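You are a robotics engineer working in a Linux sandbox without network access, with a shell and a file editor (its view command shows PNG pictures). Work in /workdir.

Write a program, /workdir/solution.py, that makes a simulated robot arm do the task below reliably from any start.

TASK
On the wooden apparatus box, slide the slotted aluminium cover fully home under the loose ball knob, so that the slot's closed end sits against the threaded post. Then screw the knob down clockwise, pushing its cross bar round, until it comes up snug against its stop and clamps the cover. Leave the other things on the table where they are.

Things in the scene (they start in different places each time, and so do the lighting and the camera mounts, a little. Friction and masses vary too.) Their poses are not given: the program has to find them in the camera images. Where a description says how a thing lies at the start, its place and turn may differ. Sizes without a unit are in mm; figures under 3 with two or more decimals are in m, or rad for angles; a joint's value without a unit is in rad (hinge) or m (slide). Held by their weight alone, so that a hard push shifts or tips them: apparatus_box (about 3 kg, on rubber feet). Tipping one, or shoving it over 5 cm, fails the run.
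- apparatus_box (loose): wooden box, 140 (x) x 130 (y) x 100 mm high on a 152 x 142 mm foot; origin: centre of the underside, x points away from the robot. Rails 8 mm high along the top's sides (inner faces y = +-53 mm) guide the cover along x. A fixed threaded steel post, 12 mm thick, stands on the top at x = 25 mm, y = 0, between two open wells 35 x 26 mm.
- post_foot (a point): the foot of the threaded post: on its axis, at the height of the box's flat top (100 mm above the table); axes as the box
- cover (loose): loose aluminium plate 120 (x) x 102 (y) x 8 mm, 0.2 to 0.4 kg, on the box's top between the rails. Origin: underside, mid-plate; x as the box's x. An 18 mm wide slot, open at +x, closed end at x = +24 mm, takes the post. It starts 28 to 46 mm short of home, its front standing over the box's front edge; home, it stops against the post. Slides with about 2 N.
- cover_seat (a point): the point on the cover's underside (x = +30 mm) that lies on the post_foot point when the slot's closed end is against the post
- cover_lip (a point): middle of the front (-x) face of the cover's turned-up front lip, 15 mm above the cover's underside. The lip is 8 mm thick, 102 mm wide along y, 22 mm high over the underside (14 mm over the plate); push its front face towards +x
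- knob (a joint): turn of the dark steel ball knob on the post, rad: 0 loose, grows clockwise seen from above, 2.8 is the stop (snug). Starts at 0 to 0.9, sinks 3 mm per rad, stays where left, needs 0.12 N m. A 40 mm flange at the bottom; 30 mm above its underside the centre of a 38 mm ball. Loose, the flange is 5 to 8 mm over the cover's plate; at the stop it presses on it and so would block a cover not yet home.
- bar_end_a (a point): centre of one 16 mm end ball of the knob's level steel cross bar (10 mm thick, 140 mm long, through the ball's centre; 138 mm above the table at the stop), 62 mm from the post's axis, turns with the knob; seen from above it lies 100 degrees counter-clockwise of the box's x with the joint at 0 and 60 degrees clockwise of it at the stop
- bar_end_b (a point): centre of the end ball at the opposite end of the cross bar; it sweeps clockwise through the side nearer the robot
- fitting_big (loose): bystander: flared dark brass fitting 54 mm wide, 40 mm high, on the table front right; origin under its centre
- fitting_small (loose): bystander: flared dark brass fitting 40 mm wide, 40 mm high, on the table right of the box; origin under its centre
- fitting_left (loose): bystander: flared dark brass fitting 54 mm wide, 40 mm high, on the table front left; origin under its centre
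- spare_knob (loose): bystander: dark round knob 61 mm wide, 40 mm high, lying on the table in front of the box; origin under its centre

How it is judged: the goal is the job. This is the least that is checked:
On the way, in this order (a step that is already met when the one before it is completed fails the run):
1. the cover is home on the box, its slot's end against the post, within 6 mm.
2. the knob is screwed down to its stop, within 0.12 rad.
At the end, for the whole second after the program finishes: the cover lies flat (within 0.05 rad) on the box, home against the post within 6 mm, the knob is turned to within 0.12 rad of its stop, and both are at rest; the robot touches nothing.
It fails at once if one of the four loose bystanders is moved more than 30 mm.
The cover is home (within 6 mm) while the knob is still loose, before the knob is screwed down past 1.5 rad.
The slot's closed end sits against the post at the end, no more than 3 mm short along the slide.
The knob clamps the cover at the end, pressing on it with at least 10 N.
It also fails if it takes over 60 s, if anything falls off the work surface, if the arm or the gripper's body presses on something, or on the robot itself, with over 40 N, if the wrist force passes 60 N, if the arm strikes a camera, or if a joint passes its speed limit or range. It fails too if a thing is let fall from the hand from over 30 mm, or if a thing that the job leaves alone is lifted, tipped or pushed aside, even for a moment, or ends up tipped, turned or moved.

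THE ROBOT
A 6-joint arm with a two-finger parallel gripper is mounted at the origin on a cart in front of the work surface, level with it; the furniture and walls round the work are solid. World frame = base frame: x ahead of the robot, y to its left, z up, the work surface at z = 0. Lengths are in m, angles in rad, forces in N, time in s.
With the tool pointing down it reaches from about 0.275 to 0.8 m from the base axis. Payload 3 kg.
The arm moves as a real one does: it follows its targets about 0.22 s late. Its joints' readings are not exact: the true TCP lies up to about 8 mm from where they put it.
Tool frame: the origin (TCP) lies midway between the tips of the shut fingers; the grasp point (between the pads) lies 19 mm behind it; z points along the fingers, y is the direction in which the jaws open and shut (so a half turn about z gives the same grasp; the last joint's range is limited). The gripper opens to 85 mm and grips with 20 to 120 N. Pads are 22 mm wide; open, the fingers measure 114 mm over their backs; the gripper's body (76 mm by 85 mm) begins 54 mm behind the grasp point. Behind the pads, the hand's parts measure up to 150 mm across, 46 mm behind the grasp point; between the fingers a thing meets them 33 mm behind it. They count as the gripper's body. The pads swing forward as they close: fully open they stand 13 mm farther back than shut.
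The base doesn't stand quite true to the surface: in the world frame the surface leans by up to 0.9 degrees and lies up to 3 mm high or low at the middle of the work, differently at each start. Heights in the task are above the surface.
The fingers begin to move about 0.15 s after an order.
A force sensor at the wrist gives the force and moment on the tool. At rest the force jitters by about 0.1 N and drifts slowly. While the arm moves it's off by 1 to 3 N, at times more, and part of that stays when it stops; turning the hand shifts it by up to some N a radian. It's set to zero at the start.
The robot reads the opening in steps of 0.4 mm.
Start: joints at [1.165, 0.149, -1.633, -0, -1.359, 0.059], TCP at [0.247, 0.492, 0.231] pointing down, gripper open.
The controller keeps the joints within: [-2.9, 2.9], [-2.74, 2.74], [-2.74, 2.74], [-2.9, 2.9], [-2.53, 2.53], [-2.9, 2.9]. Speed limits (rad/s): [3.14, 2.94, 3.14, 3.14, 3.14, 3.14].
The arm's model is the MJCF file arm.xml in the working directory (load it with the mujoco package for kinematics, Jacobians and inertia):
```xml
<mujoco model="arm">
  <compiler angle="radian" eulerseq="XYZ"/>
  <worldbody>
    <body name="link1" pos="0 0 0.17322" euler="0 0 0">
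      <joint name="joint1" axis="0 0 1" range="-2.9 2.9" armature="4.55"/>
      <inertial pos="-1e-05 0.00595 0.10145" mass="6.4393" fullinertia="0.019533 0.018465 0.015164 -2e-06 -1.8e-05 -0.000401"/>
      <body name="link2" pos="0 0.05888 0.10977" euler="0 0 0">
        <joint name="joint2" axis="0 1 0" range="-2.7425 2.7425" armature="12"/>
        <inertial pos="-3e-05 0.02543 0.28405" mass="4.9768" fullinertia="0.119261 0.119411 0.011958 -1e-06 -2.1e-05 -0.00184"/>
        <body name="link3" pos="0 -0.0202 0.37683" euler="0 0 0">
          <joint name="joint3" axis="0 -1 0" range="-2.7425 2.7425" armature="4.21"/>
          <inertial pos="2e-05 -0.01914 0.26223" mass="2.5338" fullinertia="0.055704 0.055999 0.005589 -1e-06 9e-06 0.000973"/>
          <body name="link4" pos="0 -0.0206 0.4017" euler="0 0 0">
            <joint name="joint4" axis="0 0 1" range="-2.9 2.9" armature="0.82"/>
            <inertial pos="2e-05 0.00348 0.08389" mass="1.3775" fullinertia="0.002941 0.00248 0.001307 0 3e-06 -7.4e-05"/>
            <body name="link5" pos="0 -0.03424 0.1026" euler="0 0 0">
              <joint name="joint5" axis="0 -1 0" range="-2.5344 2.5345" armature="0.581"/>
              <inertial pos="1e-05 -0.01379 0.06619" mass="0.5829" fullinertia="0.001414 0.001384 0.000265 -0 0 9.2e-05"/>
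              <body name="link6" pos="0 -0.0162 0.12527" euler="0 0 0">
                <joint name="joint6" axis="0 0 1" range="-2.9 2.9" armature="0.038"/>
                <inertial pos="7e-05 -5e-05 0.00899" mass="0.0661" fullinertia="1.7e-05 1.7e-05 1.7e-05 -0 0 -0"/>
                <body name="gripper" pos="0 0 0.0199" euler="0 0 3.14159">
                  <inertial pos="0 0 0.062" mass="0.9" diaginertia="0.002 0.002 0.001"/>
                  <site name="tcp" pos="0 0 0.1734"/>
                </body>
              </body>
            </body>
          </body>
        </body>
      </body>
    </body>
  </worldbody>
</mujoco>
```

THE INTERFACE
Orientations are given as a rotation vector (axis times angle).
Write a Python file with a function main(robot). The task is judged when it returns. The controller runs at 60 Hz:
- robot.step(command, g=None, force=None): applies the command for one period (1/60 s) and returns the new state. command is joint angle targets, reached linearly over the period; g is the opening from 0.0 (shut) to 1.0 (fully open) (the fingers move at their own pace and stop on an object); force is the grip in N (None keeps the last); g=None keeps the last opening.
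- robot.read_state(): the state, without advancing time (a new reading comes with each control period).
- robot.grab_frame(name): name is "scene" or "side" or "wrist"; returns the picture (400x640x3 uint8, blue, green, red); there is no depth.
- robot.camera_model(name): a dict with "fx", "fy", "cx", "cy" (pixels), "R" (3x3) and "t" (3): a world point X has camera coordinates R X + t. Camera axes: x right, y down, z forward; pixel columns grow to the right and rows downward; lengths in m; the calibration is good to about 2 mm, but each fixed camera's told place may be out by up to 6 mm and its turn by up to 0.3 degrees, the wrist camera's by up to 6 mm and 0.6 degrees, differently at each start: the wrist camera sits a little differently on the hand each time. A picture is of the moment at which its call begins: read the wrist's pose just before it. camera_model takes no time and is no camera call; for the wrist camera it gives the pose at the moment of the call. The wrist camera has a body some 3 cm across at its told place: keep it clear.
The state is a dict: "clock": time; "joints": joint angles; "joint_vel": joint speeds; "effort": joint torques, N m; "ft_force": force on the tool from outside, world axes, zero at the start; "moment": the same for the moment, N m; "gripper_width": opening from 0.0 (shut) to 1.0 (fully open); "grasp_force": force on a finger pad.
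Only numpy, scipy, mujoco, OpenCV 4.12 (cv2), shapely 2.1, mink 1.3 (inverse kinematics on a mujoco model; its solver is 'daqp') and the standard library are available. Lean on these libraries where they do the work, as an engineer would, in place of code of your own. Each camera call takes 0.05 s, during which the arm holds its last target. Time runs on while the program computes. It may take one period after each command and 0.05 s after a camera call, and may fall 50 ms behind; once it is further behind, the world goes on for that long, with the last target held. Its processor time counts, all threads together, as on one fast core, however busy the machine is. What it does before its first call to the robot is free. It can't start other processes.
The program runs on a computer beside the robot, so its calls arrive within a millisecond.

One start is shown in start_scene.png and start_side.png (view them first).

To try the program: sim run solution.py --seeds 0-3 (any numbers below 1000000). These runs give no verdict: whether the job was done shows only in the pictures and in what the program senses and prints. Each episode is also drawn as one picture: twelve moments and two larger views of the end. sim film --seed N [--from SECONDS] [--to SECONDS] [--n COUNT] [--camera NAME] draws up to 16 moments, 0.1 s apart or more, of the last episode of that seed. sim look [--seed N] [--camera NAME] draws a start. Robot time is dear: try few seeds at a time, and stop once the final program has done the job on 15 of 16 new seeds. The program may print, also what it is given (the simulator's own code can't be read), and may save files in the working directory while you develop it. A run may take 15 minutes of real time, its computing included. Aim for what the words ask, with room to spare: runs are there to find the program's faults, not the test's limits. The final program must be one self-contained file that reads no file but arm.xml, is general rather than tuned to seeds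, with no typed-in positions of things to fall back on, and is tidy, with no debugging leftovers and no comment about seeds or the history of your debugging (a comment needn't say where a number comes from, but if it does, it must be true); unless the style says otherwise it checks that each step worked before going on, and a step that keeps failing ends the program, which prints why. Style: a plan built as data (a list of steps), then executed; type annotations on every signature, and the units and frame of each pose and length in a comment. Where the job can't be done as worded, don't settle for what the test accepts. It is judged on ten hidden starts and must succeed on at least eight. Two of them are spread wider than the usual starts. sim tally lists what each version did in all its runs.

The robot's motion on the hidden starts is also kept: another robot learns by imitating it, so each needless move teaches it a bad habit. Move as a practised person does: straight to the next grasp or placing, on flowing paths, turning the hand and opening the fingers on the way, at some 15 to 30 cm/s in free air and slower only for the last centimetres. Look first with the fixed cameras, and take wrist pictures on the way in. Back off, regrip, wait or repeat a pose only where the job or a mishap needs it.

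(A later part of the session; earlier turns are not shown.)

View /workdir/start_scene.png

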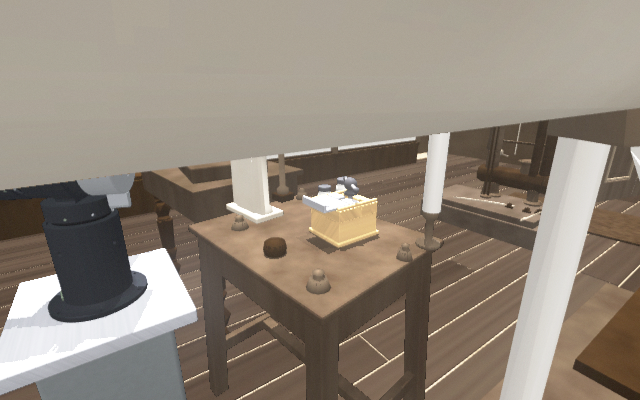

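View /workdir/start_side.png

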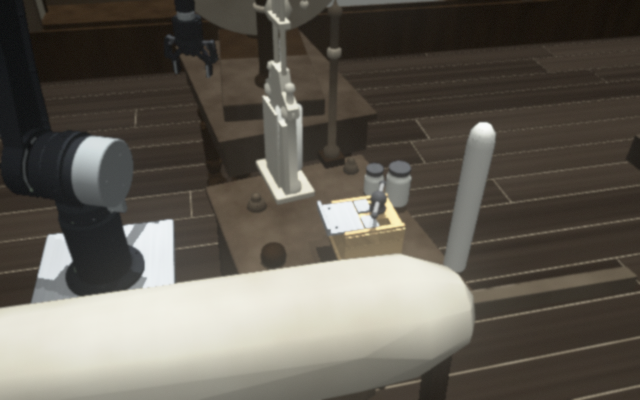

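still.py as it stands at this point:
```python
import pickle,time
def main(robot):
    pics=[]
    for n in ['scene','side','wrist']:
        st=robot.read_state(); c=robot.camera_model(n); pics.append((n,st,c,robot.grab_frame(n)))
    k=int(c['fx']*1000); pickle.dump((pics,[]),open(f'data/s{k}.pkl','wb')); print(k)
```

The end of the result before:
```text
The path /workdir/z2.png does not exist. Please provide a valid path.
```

```bash
cd /workdir; rm data/s*; sed -i "s/k=int(c\['fx'\]\*1000)/k=int(time.time()*100)/" still.py
sim run still.py --seeds 1-12 | grep -v -e peaks -e printed | tr '\n' ' '
python - <<'E'
import pickle,glob,cv2,numpy as np
r=[]
for f in sorted(glob.glob('data/s*')):
    p=pickle.load(open(f,'rb'))[0]; o=[]
    for n,s,c,im in p[:2]:
        X=c['R']@[0.6,0,0.08]+c['t'];u=int(c['fx']*X[0]/X[2]+c['cx']);v=int(c['fy']*X[1]/X[2]+c['cy'])
        o.append(cv2.resize(im[v-65:v+65,u-70:u+70],None,fx=2,fy=2,interpolation=cv2.INTER_CUBIC))
    r.append(np.hstack(o))
cv2.imwrite('z2.png',np.vstack([np.hstack(r[i:i+3]) for i in range(0,12,3)]))
E
```

View /workdir/z2.png

```text
seed 1: ran (1.45 s)     179922497172 seed 2: ran (1.45 s)     179922497174 seed 3: ran (1.45 s)     179922497172 seed 4: ran (1.45 s)     179922497173 seed 5: ran (1.45 s)     179922497205 seed 6: ran (1.45 s)     179922497204 seed 7: ran (1.45 s)     179922497206 seed 8: ran (1.45 s)     179922497208 seed 9: ran (1.45 s)     179922497236 seed 10: ran (1.45 s)     179922497241 seed 11: ran (1.45 s)     179922497237 seed 12: ran (1.45 s)     179922497242 12 run 
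Traceback (most recent call last):
  File "<stdin>", line 9, in <module>
ValueError: all the input array dimensions except for the concatenation axis must match exactly, but along dimension 1, the array at index 0 has size 1680 and the array at index 3 has size 1120
```

```text
The path /workdir/z2.png does not exist. Please provide a valid path.
```

```bash
cd /workdir; python - <<'E'
import pickle,glob,cv2,numpy as np
r=[]
for f in sorted(glob.glob('data/s*'))+glob.glob('data/a*'):
    p=pickle.load(open(f,'rb'))[0]; o=[]
    for n,s,c,im in p[:2]:
        X=c['R']@[0.6,0,0.08]+c['t'];u=int(c['fx']*X[0]/X[2]+c['cx']);v=int(c['fy']*X[1]/X[2]+c['cy'])
        o.append(cv2.resize(im[v-65:v+65,u-70:u+70],None,fx=2,fy=2,interpolation=cv2.INTER_CUBIC))
    r.append(np.hstack(o))
cv2.imwrite('z2.png',np.vstack([np.hstack(r[i:i+3]) for i in range(0,12,3)]))
import mujoco
m=mujoco.MjModel.from_xml_path('arm.xml');d=mujoco.MjData(m)
for f in sorted(glob.glob('data/s*')):
    n,s,c,im=pickle.load(open(f,'rb'))[0][2]
    d.qpos[:]=s['joints'];mujoco.mj_kinematics(m,d);R=d.site_xmat[0].reshape(3,3)
    print((R.T@(-c['R'].T@c['t']-d.site_xpos[0])*1000).round(1),(c['R']@R).round(3).ravel(),c['cx'],c['cy'])
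E
```

View /workdir/z2.png

```text
[  69.6  -16.1 -142.1] [-0.001  1.    -0.001 -0.962 -0.001 -0.272 -0.272  0.     0.962] 317.137079489053 201.9551781057133
[  69.6  -16.1 -142.1] [-0.001  1.    -0.001 -0.962 -0.001 -0.272 -0.272  0.     0.962] 317.137079489053 201.9551781057133
[  69.6  -16.2 -142.1] [-0.001  1.    -0.001 -0.962 -0.001 -0.272 -0.272  0.     0.962] 317.137079489053 201.9551781057133
[  69.6  -16.1 -142.1] [-0.001  1.    -0.001 -0.962 -0.001 -0.272 -0.272  0.     0.962] 317.137079489053 201.9551781057133
[  69.6  -16.2 -142.1] [-0.001  1.    -0.001 -0.962 -0.001 -0.272 -0.272  0.     0.962] 317.137079489053 201.9551781057133
[  69.6  -16.1 -142.1] [-0.001  1.    -0.001 -0.962 -0.001 -0.272 -0.272  0.     0.962] 317.137079489053 201.9551781057133
[  69.6  -16.2 -142.1] [-0.001  1.    -0.001 -0.962 -0.001 -0.272 -0.272  0.     0.962] 317.137079489053 201.9551781057133
[  69.6  -16.1 -142.1] [-0.001  1.    -0.001 -0.962 -0.001 -0.272 -0.272  0.     0.962] 317.137079489053 201.9551781057133
[  69.6  -16.2 -142.1] [-0.001  1.    -0.001 -0.962 -0.001 -0.272 -0.272  0.     0.962] 317.137079489053 201.9551781057133
[  69.6  -16.1 -142.1] [-0.001  1.    -0.001 -0.962 -0.001 -0.272 -0.272  0.     0.962] 317.137079489053 201.9551781057133
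[  69.6  -16.1 -142.1] [-0.001  1.    -0.001 -0.962 -0.001 -0.272 -0.272  0.     0.962] 317.137079489053 201.9551781057133
```

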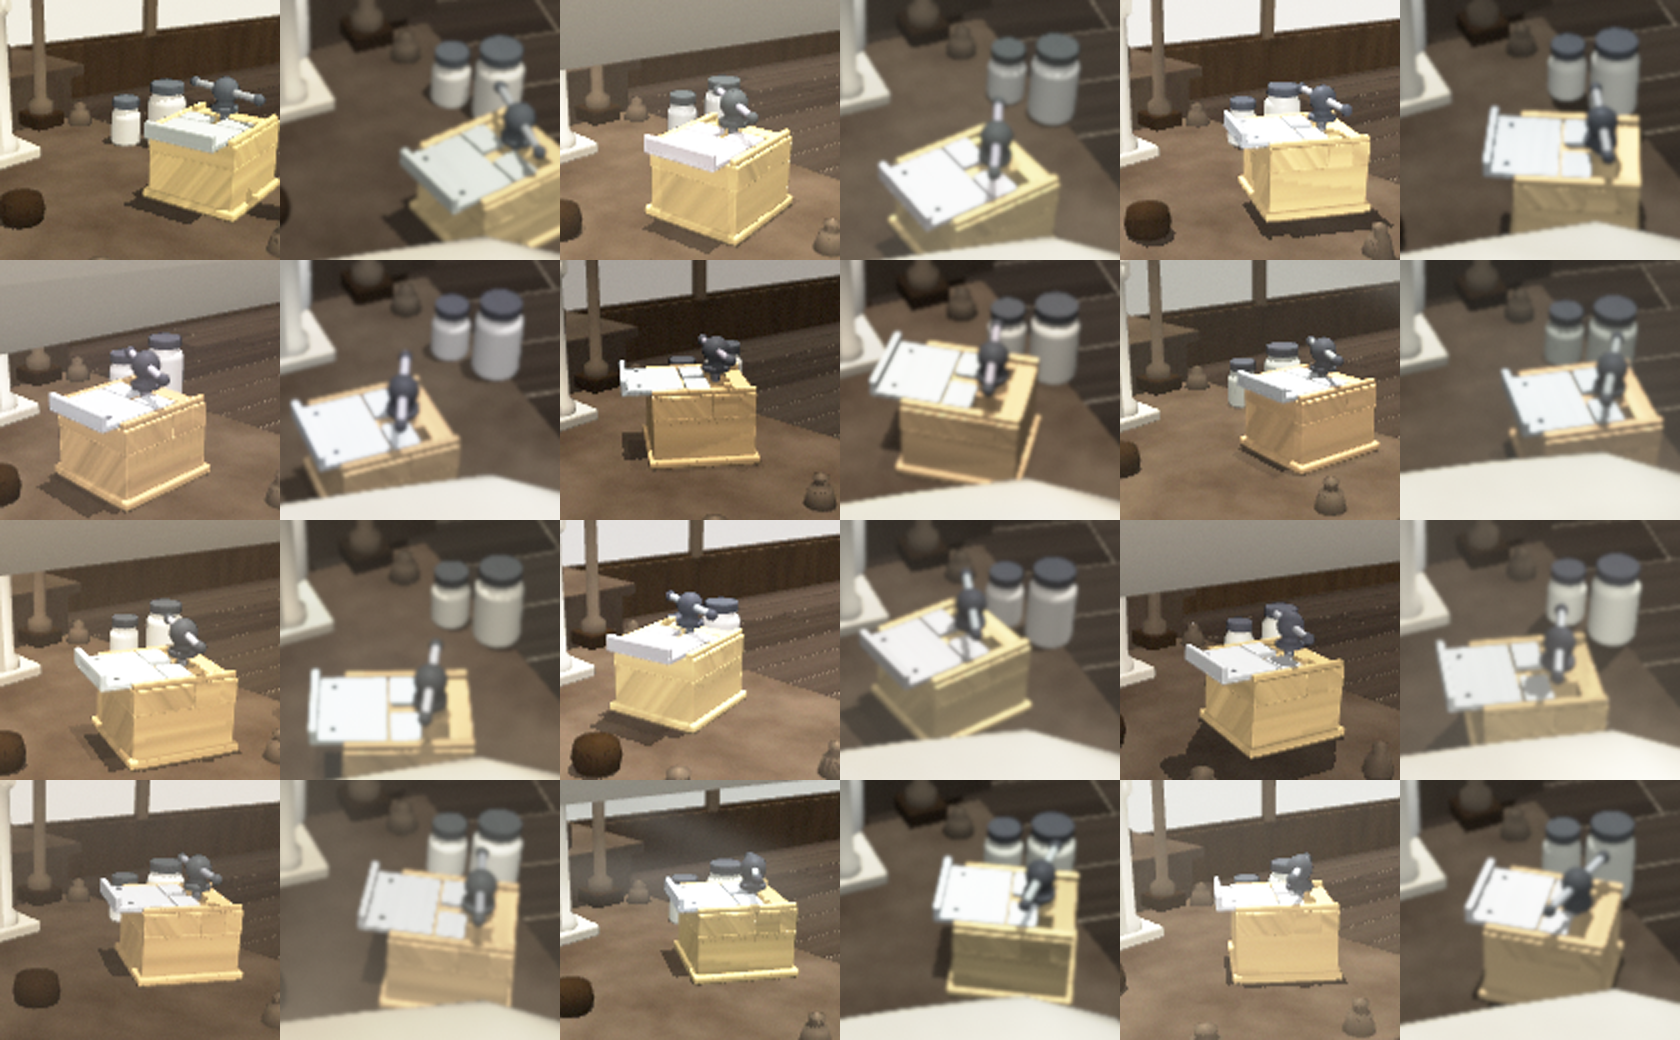

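```bash
cd /workdir; python - <<'E'
import pickle,glob,cv2,numpy as np,mujoco,itertools
m=mujoco.MjModel.from_xml_path('arm.xml');d=mujoco.MjData(m);r=[]
for f in sorted(glob.glob('data/s*'))[:10]:
    n,s,c,im=pickle.load(open(f,'rb'))[0][2]
    d.qpos[:]=s['joints'];mujoco.mj_kinematics(m,d);R=d.site_xmat[0].reshape(3,3);p=d.site_xpos[0]
    o=cv2.resize(im,None,fx=3,fy=3,interpolation=cv2.INTER_CUBIC);o=(255*(o/255)**.7).astype(np.uint8)
    for sg in (1,-1):
        P=np.array(list(itertools.product((-.011,.011),(sg*.0425,sg*.0495),(-.0132,-.0507))))
        X=(P@R.T+p)@c['R'].T+c['t'];u=(X[:,:2]/X[:,2:]*c['fx']+[c['cx'],c['cy']])*3+1
        for i in range(8):
            for b in (1,2,4):
                if not i&b: cv2.line(o,tuple(u[i].astype(int).tolist()),tuple(u[i|b].astype(int).tolist()),(0,255,0),1)
    r.append(np.hstack([o[690:1050,630:900],o[690:1050,1250:1600]]))
cv2.imwrite('z.png',np.vstack([np.hstack(r[i:i+3]) for i in range(0,9,3)]))
E
```

View /workdir/z.png

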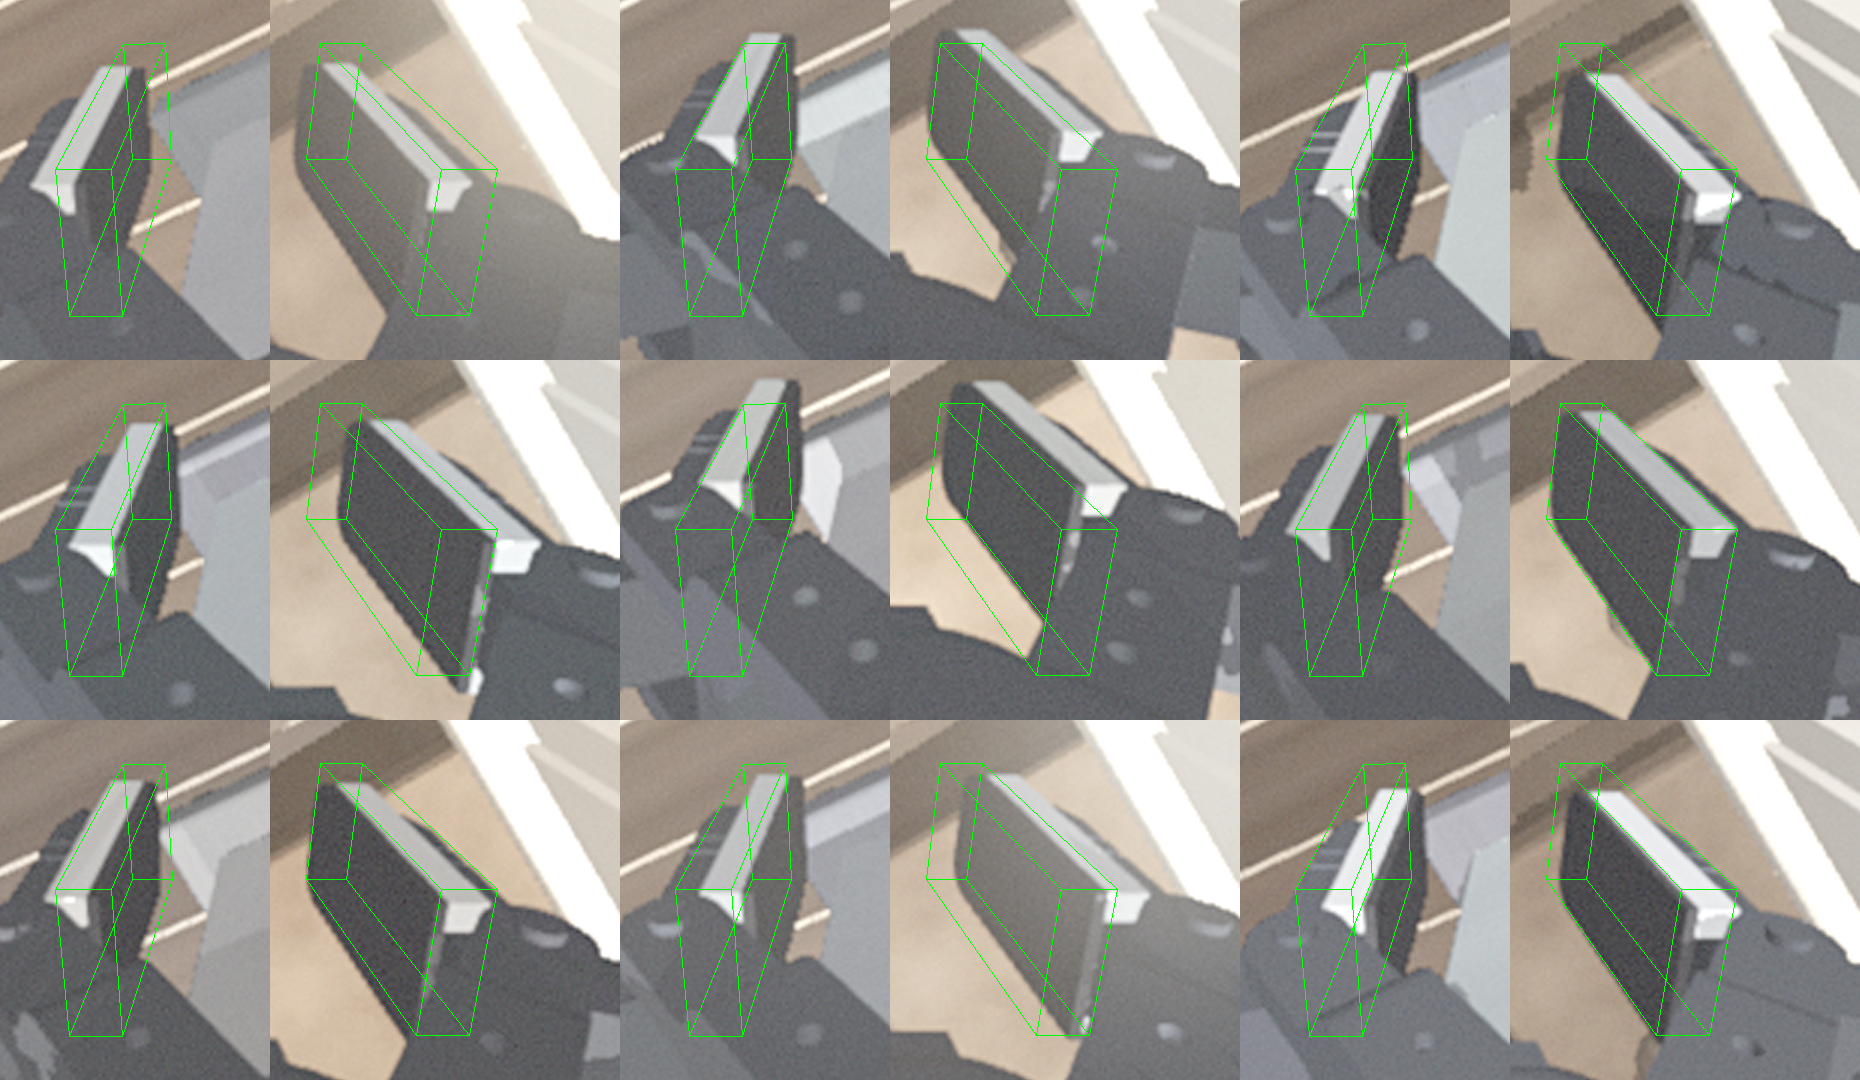

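```bash
cd /workdir; python -c "
import mujoco;print(mujoco.__version__,mujoco.mj_multiRay.__doc__)"
cat > vis.py <<'E'
from __future__ import annotations

import itertools
from dataclasses import dataclass, replace
from typing import Any, Callable, Iterator, Sequence

import cv2
import mink
import mujoco
import numpy as np
from scipy.interpolate import CubicSpline

Array = np.ndarray
cv2.setNumThreads(1)

# ---------------------------------------------------------------- the things
# Lengths in m, angles in rad. Box frame: origin under the box's centre, x along the slide, z up.
POST = np.array([0.025, 0.0, 0.100])  # post foot, box frame
LIP_HOME_X = -0.065  # lip's front face with the cover home, box frame
BAR_Z_SNUG = 0.138  # bar's axis with the knob at its stop, box frame
BAR_RADIUS = 0.005
BAR_ANGLE_LOOSE = np.radians(100.0)  # bar's direction at knob angle 0, from the box's x
KNOB_STOP = 2.8
KNOB_SINK = 0.003  # m per rad

# Tool frame: origin at the TCP, z along the fingers, y along the jaws' travel.
PAD_HALF_WIDTH = 0.011
PAD_OPEN_Y = 0.0425  # inner face of a fully open pad
PAD_OPEN_Z = -0.0132  # tip of a fully open pad

# Entries of the estimated state: the box's pose (world frame), how far the cover is short of
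# home, the knob's angle, and the wrist camera's mounting error (camera frame).
BOX_XYZ, BOX_TILT, BOX_YAW, GAP, KNOB = slice(0, 3), slice(3, 5), 5, 6, 7
CAM_SHIFT, CAM_TURN, STATE_SIZE = slice(8, 11), slice(11, 14), 14

BOX_FRAME, COVER_FRAME, KNOB_FRAME, TOOL_FRAME = range(4)
TABLE, WOOD, ALUMINIUM, DARK_STEEL, BRIGHT_STEEL, HAND = range(6)
# Typical (log brightness, warmth) of each material, relative to the table; only differences are used.
LOOKS = np.array([[0.0, 0.0], [0.7, 0.35], [0.8, -0.9], [-0.1, -1.0], [0.6, -0.9], [0.0, 0.0]])


@dataclass(frozen=True)
class Solid:
    """A primitive of the model; centre and size (half extents, as in MJCF) in m in its own frame."""
    frame: int
    material: int
    shape: str
    centre: tuple[float, float, float]
    size: tuple[float, ...]


# Cover frame: underside, mid-plate. Knob frame: ball's centre, z along the bar, y up.
SOLIDS = [
    Solid(BOX_FRAME, WOOD, "box", (0, 0, 0.005), (0.076, 0.071, 0.005)),
    Solid(BOX_FRAME, WOOD, "box", (0, 0, 0.050), (0.070, 0.065, 0.050)),
    *(Solid(BOX_FRAME, WOOD, "box", (0, s * 0.059, 0.104), (0.070, 0.006, 0.004)) for s in (1, -1)),
    Solid(COVER_FRAME, ALUMINIUM, "box", (-0.056, 0, 0.011), (0.004, 0.051, 0.011)),
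    Solid(COVER_FRAME, ALUMINIUM, "box", (-0.018, 0, 0.004), (0.042, 0.051, 0.004)),
    *(Solid(COVER_FRAME, ALUMINIUM, "box", (0.042, s * 0.030, 0.004), (0.018, 0.021, 0.004)) for s in (1, -1)),
    Solid(KNOB_FRAME, DARK_STEEL, "sphere", (0, 0, 0), (0.019,)),
    *(Solid(KNOB_FRAME, DARK_STEEL, "sphere", (0, 0, s * 0.062), (0.008,)) for s in (1, -1)),
    Solid(KNOB_FRAME, BRIGHT_STEEL, "cylinder", (0, 0, 0), (BAR_RADIUS, 0.062)),
    # Bounds of the knob's flange and of the hand: they only hide edges.
    Solid(KNOB_FRAME, HAND, "ellipsoid", (0, -0.026, 0), (0.023, 0.009, 0.023)),
    Solid(TOOL_FRAME, HAND, "box", (0, 0, -0.100), (0.042, 0.078, 0.035)),
]


def rotation(vector: Sequence[float]) -> Array:
    """Rotation matrix of a rotation vector (rad)."""
    return cv2.Rodrigues(np.asarray(vector, float))[0]


def yaw_matrix(angle: float) -> Array:
    """Rotation by angle (rad) about z."""
    return rotation((0.0, 0.0, angle))


def box_rotation(x: Array) -> Array:
    """Box frame to world frame."""
    return rotation((*x[BOX_TILT], 0.0)) @ yaw_matrix(x[BOX_YAW])


def box_to_world(x: Array, point: Sequence[float]) -> Array:
    """World position (m) of a point given in the box frame (m)."""
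    return x[BOX_XYZ] + box_rotation(x) @ np.asarray(point)


@dataclass(frozen=True)
class View:
    """A picture with the camera's told model and the hand's pose (world frame, m) at that moment."""
    on_wrist: bool
    features: Array  # per pixel: log brightness, warmth
    focal: Array  # pixels
    centre: Array  # pixels
    rot: Array  # world frame to camera frame
    shift: Array  # m
    tool_rot: Array
    tool_pos: Array
    opening: float  # 0 shut .. 1 open

    def extrinsics(self, x: Array) -> tuple[Array, Array]:
        """World to camera frame (rotation, shift in m), corrected for the estimated mounting error."""
        if not self.on_wrist:
            return self.rot, self.shift
        turn = rotation(x[CAM_TURN])
        return turn @ self.rot, turn @ self.shift + x[CAM_SHIFT]

    def frames(self, x: Array) -> tuple[Array, Array]:
        """Rotations and origins (m) of the box, cover, knob and tool frames in the world frame."""
        box = box_rotation(x)
        bar = BAR_ANGLE_LOOSE - x[KNOB]
        c, s = np.cos(bar), np.sin(bar)
        knob = box @ np.array([[-s, 0, c], [c, 0, s], [0, 1, 0]])
        local = np.array([[0, 0, 0], [LIP_HOME_X + 0.060 - x[GAP], 0, POST[2]],
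                          [POST[0], 0, BAR_Z_SNUG + KNOB_SINK * (KNOB_STOP - x[KNOB])]])
        return np.array([box, box, knob, self.tool_rot]), np.vstack([x[BOX_XYZ] + local @ box.T, self.tool_pos])

    def to_camera(self, x: Array, frame: Array, points: Array) -> Array:
        """Camera coordinates (m) of points, each given in its own frame (m)."""
        rots, origins = self.frames(x)
        rot, shift = self.extrinsics(x)
        return np.einsum("nij,nj->ni", (rot @ rots)[frame], points) + (origins @ rot.T + shift)[frame]

    def project(self, x: Array, frame: Array, points: Array) -> Array:
        """Pixels of points, each given in its own frame (m)."""
        seen = self.to_camera(x, frame, points)
        return seen[:, :2] / seen[:, 2:] * self.focal + self.centre


def colour_features(picture: Array) -> Array:
    """Log brightness and warmth (log red over blue): their steps do not depend on the white balance."""
    table = np.log(np.arange(256, dtype=np.float32) + 20.0)
    logs = cv2.LUT(cv2.GaussianBlur(picture, (3, 3), 0.7), table)
    return cv2.transform(logs, np.array([[1 / 3, 1 / 3, 1 / 3], [-3.0, 0.0, 3.0]]))


@dataclass(frozen=True)
class Edges:
    """Points on the model's outlines as one view should show them."""
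    frame: Array
    points: Array  # m, each in its own frame
    normals: Array  # unit vectors in the picture
    steps: Array  # unit change of the colour features along the normal


def segment(start: Sequence[float], end: Sequence[float], spacing: float) -> Array:
    """Rows of (point, unit tangent) along a segment; m, in the frame of its ends."""
    a, b = np.asarray(start, float), np.asarray(end, float)
    length = np.linalg.norm(b - a)
    count = max(1, round(length / spacing))
    along = (np.arange(count)[:, None] + 0.5) / count
    return np.hstack([a + along * (b - a), np.tile((b - a) / length, (count, 1))])


def image_normals(view: View, x: Array, frame: Array, rows: Array) -> tuple[Array, Array]:
    """Pixels of (point, tangent) rows, and the unit normals of their edges in the picture."""
    pixels = view.project(x, frame, rows[:, :3])
    along = view.project(x, frame, rows[:, :3] + 1e-4 * rows[:, 3:]) - pixels
    along /= np.linalg.norm(along, axis=1, keepdims=True) + 1e-12
    return pixels, along[:, ::-1] * [1, -1]


class Model:
    """Predicts which outlines of the apparatus a camera sees, by casting rays at the solids."""

    def __init__(self) -> None:
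        fingers = [Solid(TOOL_FRAME, HAND, "box", (0, 0, -0.034), (0.017, 0.014, 0.038))] * 2
        bodies = [""] * 4
        for solid in SOLIDS + fingers:
            bodies[solid.frame] += '<geom type="{}" pos="{}" size="{}"/>'.format(
                solid.shape, " ".join(map(str, solid.centre)), " ".join(map(str, solid.size)))
        self.model = mujoco.MjModel.from_xml_string("<mujoco><worldbody>{}</worldbody></mujoco>".format(
            "".join(f'<body mocap="true">{geoms}</body>' for geoms in bodies)))
        self.data = mujoco.MjData(self.model)
        self.materials = np.array([solid.material for solid in SOLIDS + fingers] + [TABLE])
        self.creases = [self._creases(s) if s.shape == "box" else None for s in SOLIDS]

    @staticmethod
    def _creases(solid: Solid) -> Array:
        corners = np.array(list(itertools.product((-1, 1), repeat=3))) * solid.size + solid.centre
        return np.vstack([segment(corners[i], corners[i | bit], 0.008)
                          for i in range(8) for bit in (1, 2, 4) if not i & bit])

    @staticmethod
    def _limb(solid: Solid, eye: Array) -> Array:
        """Outline of a sphere or cylinder as (point, tangent) rows, seen from eye (m, solid's frame)."""
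        radius, sight = solid.size[0], eye - solid.centre
        if solid.shape == "cylinder":
            spread = np.arccos(radius / np.hypot(*sight[:2]))
            sides = [radius * np.array([np.cos(a), np.sin(a)])
                     for a in np.arctan2(sight[1], sight[0]) + np.array([spread, -spread])]
            return np.vstack([segment((*p, -solid.size[1]), (*p, solid.size[1]), 0.005) for p in sides])
        ratio = radius / np.linalg.norm(sight)
        axes = np.linalg.svd(sight[None])[2][1:]
        a = np.linspace(0, 2 * np.pi, round(8 + 1000 * radius), endpoint=False)
        ring = np.c_[np.cos(a), np.sin(a)] @ axes * radius * np.sqrt(1 - ratio ** 2)
        return np.hstack([solid.centre + sight * ratio ** 2 + ring, np.c_[-np.sin(a), np.cos(a)] @ axes])

    def _cast(self, eye: Array, rays: Array) -> tuple[Array, Array]:
        """Material hit by each unit ray from eye (world frame) and its distance (m)."""
        hit, distance = np.empty(len(rays), np.int32), np.empty(len(rays))
        mujoco.mj_multiRay(self.model, self.data, eye, rays.ravel(), None, True, -1,
                           hit, distance, None, len(rays), 10.0)
        return self.materials[hit], np.where(hit < 0, np.inf, distance)

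    def edges(self, view: View, x: Array) -> Edges:
        """The visible outlines between different materials."""
        rots, origins = view.frames(x)
        self.data.mocap_pos[:] = origins
        for quat, rot in zip(self.data.mocap_quat, rots):
            mujoco.mju_mat2Quat(quat, rot.ravel())
        self.model.geom_pos[-2:, 1] = np.array([1, -1]) * (0.010 + PAD_OPEN_Y * view.opening)
        self.model.geom_pos[-2:, 2] = -0.034 + PAD_OPEN_Z * view.opening ** 3
        mujoco.mj_kinematics(self.model, self.data)
        rot, shift = view.extrinsics(x)
        eye = -rot.T @ shift
        parts = [(s.frame, creases if creases is not None else self._limb(s, (eye - origins[s.frame]) @ rots[s.frame]))
                 for s, creases in zip(SOLIDS, self.creases) if s.material != HAND]
        frame = np.concatenate([np.full(len(rows), f) for f, rows in parts])
        rows = np.vstack([rows for _, rows in parts])
        pixels, normals = image_normals(view, x, frame, rows)
        inside = np.all((pixels > 4) & (pixels < np.array(view.features.shape[1::-1]) - 5), axis=1)
        frame, rows, pixels, normals = frame[inside], rows[inside], pixels[inside], normals[inside]
        sides = []
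        for side in (-0.3, 0.3):
            rays = np.c_[(pixels + side * normals - view.centre) / view.focal, np.ones(len(rows))] @ rot
            sides.append(self._cast(eye, rays / np.linalg.norm(rays, axis=1, keepdims=True)))
        (before, near_before), (after, near_after) = sides
        distance = np.linalg.norm(view.to_camera(x, frame, rows[:, :3]), axis=1)
        steps = LOOKS[after] - LOOKS[before]
        contrast = np.linalg.norm(steps, axis=1)
        keep = ((contrast > 0.5) & (before != HAND) & (after != HAND)
                & (np.abs(np.minimum(near_before, near_after) - distance) < 0.004))
        return Edges(frame[keep], rows[keep, :3], normals[keep], steps[keep] / contrast[keep, None])


def pad_edges(view: View, x: Array) -> Edges:
    """Outlines of the fully open pads: the dark rubber's, and those of the pale strip behind it."""
    w, y, z = PAD_HALF_WIDTH, PAD_OPEN_Y, PAD_OPEN_Z
    lines = [  # start, end, and the direction in which the picture gets brighter; tool frame
        ((-0.007, y, z), (0.008, y, z), (0, 0, 1)),
        ((-w, y, z - 0.004), (-w, y, z - 0.024), (-1, 0, 0)),
        ((w, y + 0.0016, z - 0.003), (w, y + 0.0016, z - 0.033), (0, 1, 0)),
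        ((w, y + 0.0070, z - 0.018), (w, y + 0.0070, z - 0.033), (0, -1, 0)),
    ]
    rows, brighter = [], []
    for (start, end, way), side in itertools.product(np.array(lines, float), (1, -1)):
        mirror = np.array([1, side, 1])
        rows.append(segment(start * mirror, end * mirror, 0.0015))
        brighter.append(np.tile(way * mirror, (len(rows[-1]), 1)))
    rows, brighter = np.vstack(rows), np.vstack(brighter)
    frame = np.full(len(rows), TOOL_FRAME)
    pixels, normals = image_normals(view, x, frame, rows)
    signs = np.sign(np.sum((view.project(x, frame, rows[:, :3] + 1e-4 * brighter) - pixels) * normals, axis=1))
    return Edges(frame, rows[:, :3], normals, np.c_[signs, np.zeros(len(rows))])


def responses(view: View, edges: Edges, pixels: Array, reach: int) -> Array:
    """How well the picture shows each edge at -reach..reach pixels along its normal."""
    offsets = np.arange(-reach - 1, reach + 2)
    spots = (pixels[:, None] + offsets[:, None] * edges.normals[:, None]).astype(np.float32)
    profile = cv2.remap(view.features, spots, None, cv2.INTER_LINEAR, borderMode=cv2.BORDER_REPLICATE)
    return np.einsum("nkc,nc->nk", profile[:, 2:] - profile[:, :-2], edges.steps)


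def agreement(view: View, edges: Edges, x: Array, reach: int = 1) -> Array:
    """For each edge point, 0..1: whether the picture shows it within reach pixels of where x puts it."""
    if len(edges.points) == 0:
        return np.zeros(0)
    found = responses(view, edges, view.project(x, edges.frame, edges.points), reach)
    return np.clip(found.max(axis=1) / 0.25, 0.0, 1.0)


@dataclass(frozen=True)
class Belief:
    """Mean and covariance of the state."""
    x: Array
    cov: Array

    def loosened(self, entries: slice | int, sigma: float) -> Belief:
        """The same belief with more doubt (m or rad) about some entries."""
        extra = np.zeros(STATE_SIZE)
        extra[entries] = sigma ** 2
        return Belief(self.x, self.cov + np.diag(extra))

    def moved(self, entry: slice | int, value: float | Array) -> Belief:
        """The same belief with the mean of some entries replaced (m or rad)."""
        x = self.x.copy()
        x[entry] = value
        return Belief(x, self.cov)


def fit(view: View, prior: Belief, outline: Callable[[View, Array], Edges],
        reaches: Sequence[int]) -> tuple[Belief, Edges]:
    """Iterated Kalman update that pulls the outlines onto the picture's edges, within shrinking reaches (pixels)."""
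    x, prior_information = prior.x.copy(), np.linalg.inv(prior.cov)
    information = prior_information
    for reach in reaches:
        edges = outline(view, x)
        if len(edges.points) < 10:
            return prior, edges
        pixels = view.project(x, edges.frame, edges.points)
        found = responses(view, edges, pixels, reach + 1)
        offsets = np.arange(-reach, reach + 1)
        low, mid, high = found[:, :-2], found[:, 1:-1], found[:, 2:]
        merit = np.where((mid >= low) & (mid >= high), np.clip(mid, 0, 0.5), 0) * np.exp(-(offsets / reach) ** 2 / 2)
        pick = np.arange(len(pixels)), merit.argmax(axis=1)
        bend = np.minimum(low[pick] - 2 * mid[pick] + high[pick], -1e-6)
        shifts = offsets[pick[1]] + np.clip((low[pick] - high[pick]) / (2 * bend), -0.5, 0.5)
        trust = np.clip(merit[pick] / 0.2, 0, 1) ** 2
        jacobian = np.column_stack([
            np.sum((view.project(x + nudge, edges.frame, edges.points) - pixels) * edges.normals, axis=1)
            for nudge in 1e-5 * np.eye(STATE_SIZE)]) / 1e-5
        change = np.zeros(STATE_SIZE)
        for scale in (0.7, 0.4, 0.25, 0.25):
            weights = trust / (1 + ((shifts - jacobian @ change) / max(0.7, scale * reach)) ** 2) ** 2 / 2.0 ** 2
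            information = prior_information + jacobian.T @ (weights[:, None] * jacobian)
            change = np.linalg.solve(information, jacobian.T @ (weights * shifts) + prior_information @ (prior.x - x))
        x += change
    return Belief(x, np.linalg.inv(information)), edges


def find_wood(pictures: Sequence[Array], views: Sequence[View]) -> Array:
    """The place on the table (x, y; m, world frame) in the arm's reach that looks yellowest to the fixed cameras."""
    grid = np.mgrid[0.3:0.85:0.005, -0.4:0.4:0.005, 0.055:0.056:1.0][..., 0].transpose(1, 2, 0)
    votes = np.ones(grid.shape[:2])
    for picture, view in zip(pictures, views):
        blue, green, red = cv2.split(picture)
        yellow = cv2.subtract(cv2.min(green, red), blue).astype(np.float32)
        yellow = cv2.GaussianBlur(np.maximum(yellow - np.median(yellow), 0) ** 2, (0, 0), view.focal[0] / 35)
        seen = grid @ view.rot.T + view.shift
        pixels = (seen[..., :2] / seen[..., 2:] * view.focal + view.centre).astype(np.float32)
        votes *= cv2.remap(yellow, pixels, None, cv2.INTER_LINEAR)
    return grid[np.unravel_index(votes.argmax(), votes.shape)][:2]


def first_belief(place: Array, yaw: float) -> Belief:
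    """What the task says of the start, for a box near place (m, world frame) and turned by about yaw (rad)."""
    sigma = np.array([0.02, 0.02, 0.004, 0.01, 0.01, 0.2, 0.007, 0.3, 0.004, 0.004, 0.004, 0.005, 0.005, 0.005])
    return Belief(np.r_[place, 0.0, 0.0, 0.0, yaw, 0.037, 0.45, np.zeros(6)], np.diag(sigma ** 2))


def best_knob_angle(model: Model, view: View, x: Array, angles: Array) -> Array:
    """Agreement of the knob's outline with the picture, for each of some knob angles (rad)."""
    scores = []
    for angle in angles:
        trial = x.copy()
        trial[KNOB] = angle
        edges = model.edges(view, trial)
        scores.append(np.sum(agreement(view, edges, trial)[edges.frame == KNOB_FRAME] - 0.4))
    return np.array(scores)


def locate(model: Model, pictures: Sequence[Array], views: Sequence[View]) -> tuple[Belief, float]:
    """Find the apparatus in the fixed cameras; also returns the share of its outline that they confirm."""
    def refine(belief: Belief, reaches: Sequence[int]) -> tuple[Belief, float, list[Array]]:
        shares, states = [], []
        for view in views:
            belief, edges = fit(view, belief.loosened(BOX_XYZ, 0.006), model.edges, reaches)
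            shares.append(agreement(view, edges, belief.x).mean())
            states.append(belief.x)
        return belief, float(np.mean(shares)), states

    place = find_wood(pictures, views)
    trials = [refine(first_belief(place, yaw), (10, 5, 3)) for yaw in (-0.5, -0.17, 0.17, 0.5)]
    rough, _, states = max(trials, key=lambda trial: trial[1])
    angles = np.arange(-0.1, 1.2, 0.15)
    knob = angles[np.argmax(sum(best_knob_angle(model, v, x, angles) for v, x in zip(views, states)))]
    start = first_belief(states[0][:2], rough.x[BOX_YAW]).moved(KNOB, knob).moved(GAP, rough.x[GAP])
    belief, share, states = refine(start, (5, 3, 2))
    locate.states = states
    return belief.moved(BOX_XYZ, np.mean(states, axis=0)[BOX_XYZ]), share


def calibrate_wrist(view: View, belief: Belief) -> tuple[Belief, float]:
    """Find the wrist camera's mounting error from the open pads; also returns the share of their outline seen."""
    edges = pad_edges(view, belief.x)
    steps = np.arange(-0.008, 0.0081, 0.001)
    trials = [belief.moved(CAM_SHIFT, np.array([u, v, 0.0])) for u in steps for v in steps]
    start = max(trials, key=lambda trial: agreement(view, edges, trial.x, 2).sum())
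    belief, edges = fit(view, start, pad_edges, (4, 3, 2, 2))
    return belief, float(agreement(view, edges, belief.x).mean())
E
cat > off.py <<'E'
import pickle,glob,time,sys
import importlib,os
V=importlib.import_module(os.environ.get('MOD','vis')); globals().update({k:v for k,v in vars(V).items() if not k.startswith('__')})
m=mujoco.MjModel.from_xml_path('arm.xml');d=mujoco.MjData(m);M=Model()
np.set_printoptions(suppress=True,linewidth=200,precision=3)
def mk(p):
    n,s,c,im=p;d.qpos[:]=s['joints'];mujoco.mj_kinematics(m,d)
    return View(n=='wrist',colour_features(im),np.array([c['fx'],c['fy']]),np.array([c['cx'],c['cy']]),c['R'],c['t'],d.site_xmat[0].reshape(3,3).copy(),d.site_xpos[0].copy(),min(1,s['gripper_width']))
def draw(im,v,x,e,k,half=None):
    o=cv2.resize(im,None,fx=k,fy=k,interpolation=cv2.INTER_CUBIC);px=v.project(x,e.frame,e.points);a=agreement(v,e,x)
    for p,g in zip(px,a): cv2.circle(o,tuple(((p+.5)*k-.5).round().astype(int).tolist()),1,(0,255,0) if g>.5 else (0,0,255),-1)
    if half:
        c=((px.mean(0))*k).astype(int);o=cv2.getRectSubPix(o,(int(2*half[0]*k),int(2*half[1]*k)),(float(c[0]),float(c[1])))
    return o
def fmt(x): return f'xyz {x[:3]*1000} tilt {np.degrees(x[3:5])} yaw {np.degrees(x[5]):.1f} gap {x[6]*1000:.1f} knob {x[7]:.3f} cam {x[8:11]*1000} {np.degrees(x[11:])}'
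if __name__=='__main__':
  r=[];r2=[]
  np.set_printoptions(precision=1)
  for f in sorted(glob.glob('data/s*'))+glob.glob('data/a*'):
    P=pickle.load(open(f,'rb'))[0];vs=[mk(p) for p in P[:3]];t=time.process_time()
    b,sh=locate(M,[p[3] for p in P[:2]],vs[:2]);t1=time.process_time();b,s2=calibrate_wrist(vs[2],b)
    print(fmt(b.x),round(sh,2),round(s2,2),round(t1-t,2),round(time.process_time()-t1,2),(find_wood([p[3] for p in P[:2]],vs[:2])-b.x[:2])*1000,(locate.states[0]-locate.states[1])[:3]*1000)
    r.append(np.hstack([draw(p[3],v,x,M.edges(v,x),3,(50,50)) for p,v,x in zip(P,vs,locate.states)]))
    r2.append(draw(P[2][3],vs[2],b.x,pad_edges(vs[2],b.x),2,(150,55)))
  cv2.imwrite('z.png',np.vstack([np.hstack(r[i:i+3]) for i in range(0,12,3)]))
  cv2.imwrite('z2.png',np.vstack([np.hstack(r2[i:i+3]) for i in range(0,12,3)]))
E
OMP_NUM_THREADS=1 OPENBLAS_NUM_THREADS=1 python off.py
```

```text
3.10.0 mj_multiRay(m: mujoco._structs.MjModel, d: mujoco._structs.MjData, pnt: typing.Annotated[numpy.typing.NDArray[numpy.float64], "[3, 1]"], vec: typing.Annotated[numpy.typing.NDArray[numpy.float64], "[m, 1]"], geomgroup: typing.Annotated[numpy.typing.NDArray[numpy.uint8], "[6, 1]"] | None, flg_static: bool, bodyexclude: typing.SupportsInt | typing.SupportsIndex, geomid: typing.Annotated[numpy.typing.NDArray[numpy.int32], "[m, 1]", "flags.writeable"], dist: typing.Annotated[numpy.typing.NDArray[numpy.float64], "[m, 1]", "flags.writeable"], normal: typing.Annotated[numpy.typing.NDArray[numpy.float64], "[m, 1]", "flags.writeable"] | None, nray: typing.SupportsInt | typing.SupportsIndex, cutoff: typing.SupportsFloat | typing.SupportsIndex) -> None

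Intersect multiple rays emanating from a single point, compute normals if given. Similar semantics to mj_ray, but vec, normal and dist are arrays. Geoms further than cutoff are ignored.

xyz [ 676.6 -108.8    0. ] tilt [-0.1  0.1] yaw 18.8 gap 39.8 knob 0.722 cam [-3.  2. -1.] [ 0. -0. -0.] 0.39 0.94 0.09 0.03 [ 23.4 -11.2] [ 1.9 -0.7 -0.7]
xyz [568.7 -86.2  -1. ] tilt [-0.   0.2] yaw 18.8 gap 35.4 knob 0.822 cam [ 1.  -2.3  1.1] [0. 0. 0.] 0.85 0.87 0.09 0.03 [ 41.3 -18.8] [3.7 6.6 3. ]
xyz [621.1 -73.3   0.4] tilt [ 0.2 -0.1] yaw -19.6 gap 41.1 knob 0.056 cam [1.5 4.  0.8] [-0.  0.  0.] 0.87 0.98 0.09 0.03 [ 23.9 -16.7] [-3.7 -0.5 -4.6]
xyz [585.3 -61.2  -0.5] tilt [ 0. -0.] yaw 5.9 gap 38.0 knob 0.515 cam [ 2.8  0.7 -4.4] [-0. -0. -0.] 0.35 0.98 0.09 0.03 [ 4.7 -8.8] [0.2 3.1 2.3]
xyz [616.3  -7.7  -1.2] tilt [-0. -0.] yaw -7.0 gap 35.3 knob 0.634 cam [ 2.2 -4.7  0.4] [-0. -0.  0.] 0.47 0.93 0.09 0.03 [13.7  2.7] [ 3.1 -2.3 -2.9]
xyz [650.8 -45.1  -4.2] tilt [ 0.2 -0.1] yaw -0.4 gap 29.6 knob 0.604 cam [-0.8 -0.1 -2.1] [-0. -0. -0.] 0.82 0.96 0.09 0.03 [54.2 -4.9] [8.4 1.  0.6]
xyz [ 601.3 -114.7   -3.7] tilt [-0. -0.] yaw -15.3 gap 39.5 knob 0.847 cam [-1.5  1.6 -2.1] [-0.  0.  0.] 0.31 0.97 0.09 0.03 [ 3.7 -5.3] [ 4.5 -0.3 -1.3]
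xyz [568.5  12.7   0.4] tilt [-0.1  0.2] yaw 20.7 gap 37.4 knob 0.688 cam [ 3.2  0.2 -2.3] [ 0. -0. -0.] 0.91 0.95 0.09 0.03 [ 21.5 -32.7] [5.4 3.7 2.6]
xyz [621.5 -67.3  -3. ] tilt [ 0. -0.] yaw -4.6 gap 35.6 knob 1.006 cam [2.3 3.9 1.7] [-0.  0.  0.] 0.38 0.98 0.09 0.03 [3.5 2.3] [-5.3 -5.  -3. ]
xyz [633.6 -36.9   2.6] tilt [0.1 0.1] yaw -22.3 gap 42.1 knob 0.120 cam [-2.7  2.1  2.9] [-0.  -0.1 -0.1] 0.88 0.95 0.09 0.03 [  6.4 -33.1] [11.   3.  -1.9]
xyz [648.4 -13.2  -2.6] tilt [-0.1 -0.2] yaw -21.5 gap 33.5 knob 0.393 cam [ 0.5 -1.2 -4.5] [-0. -0. -0.] 0.91 0.96 0.09 0.03 [ 11.6 -31.8] [12.8  3.6 -1.1]
xyz [610.8 -28.4   4.9] tilt [ 0.2 -0. ] yaw -31.4 gap 31.7 knob 0.494 cam [ 3.   2.8 -0.8] [-0. -0. -0.] 0.89 0.99 0.09 0.03 [ 29.2 -11.6] [7.9 2.7 1.6]
```

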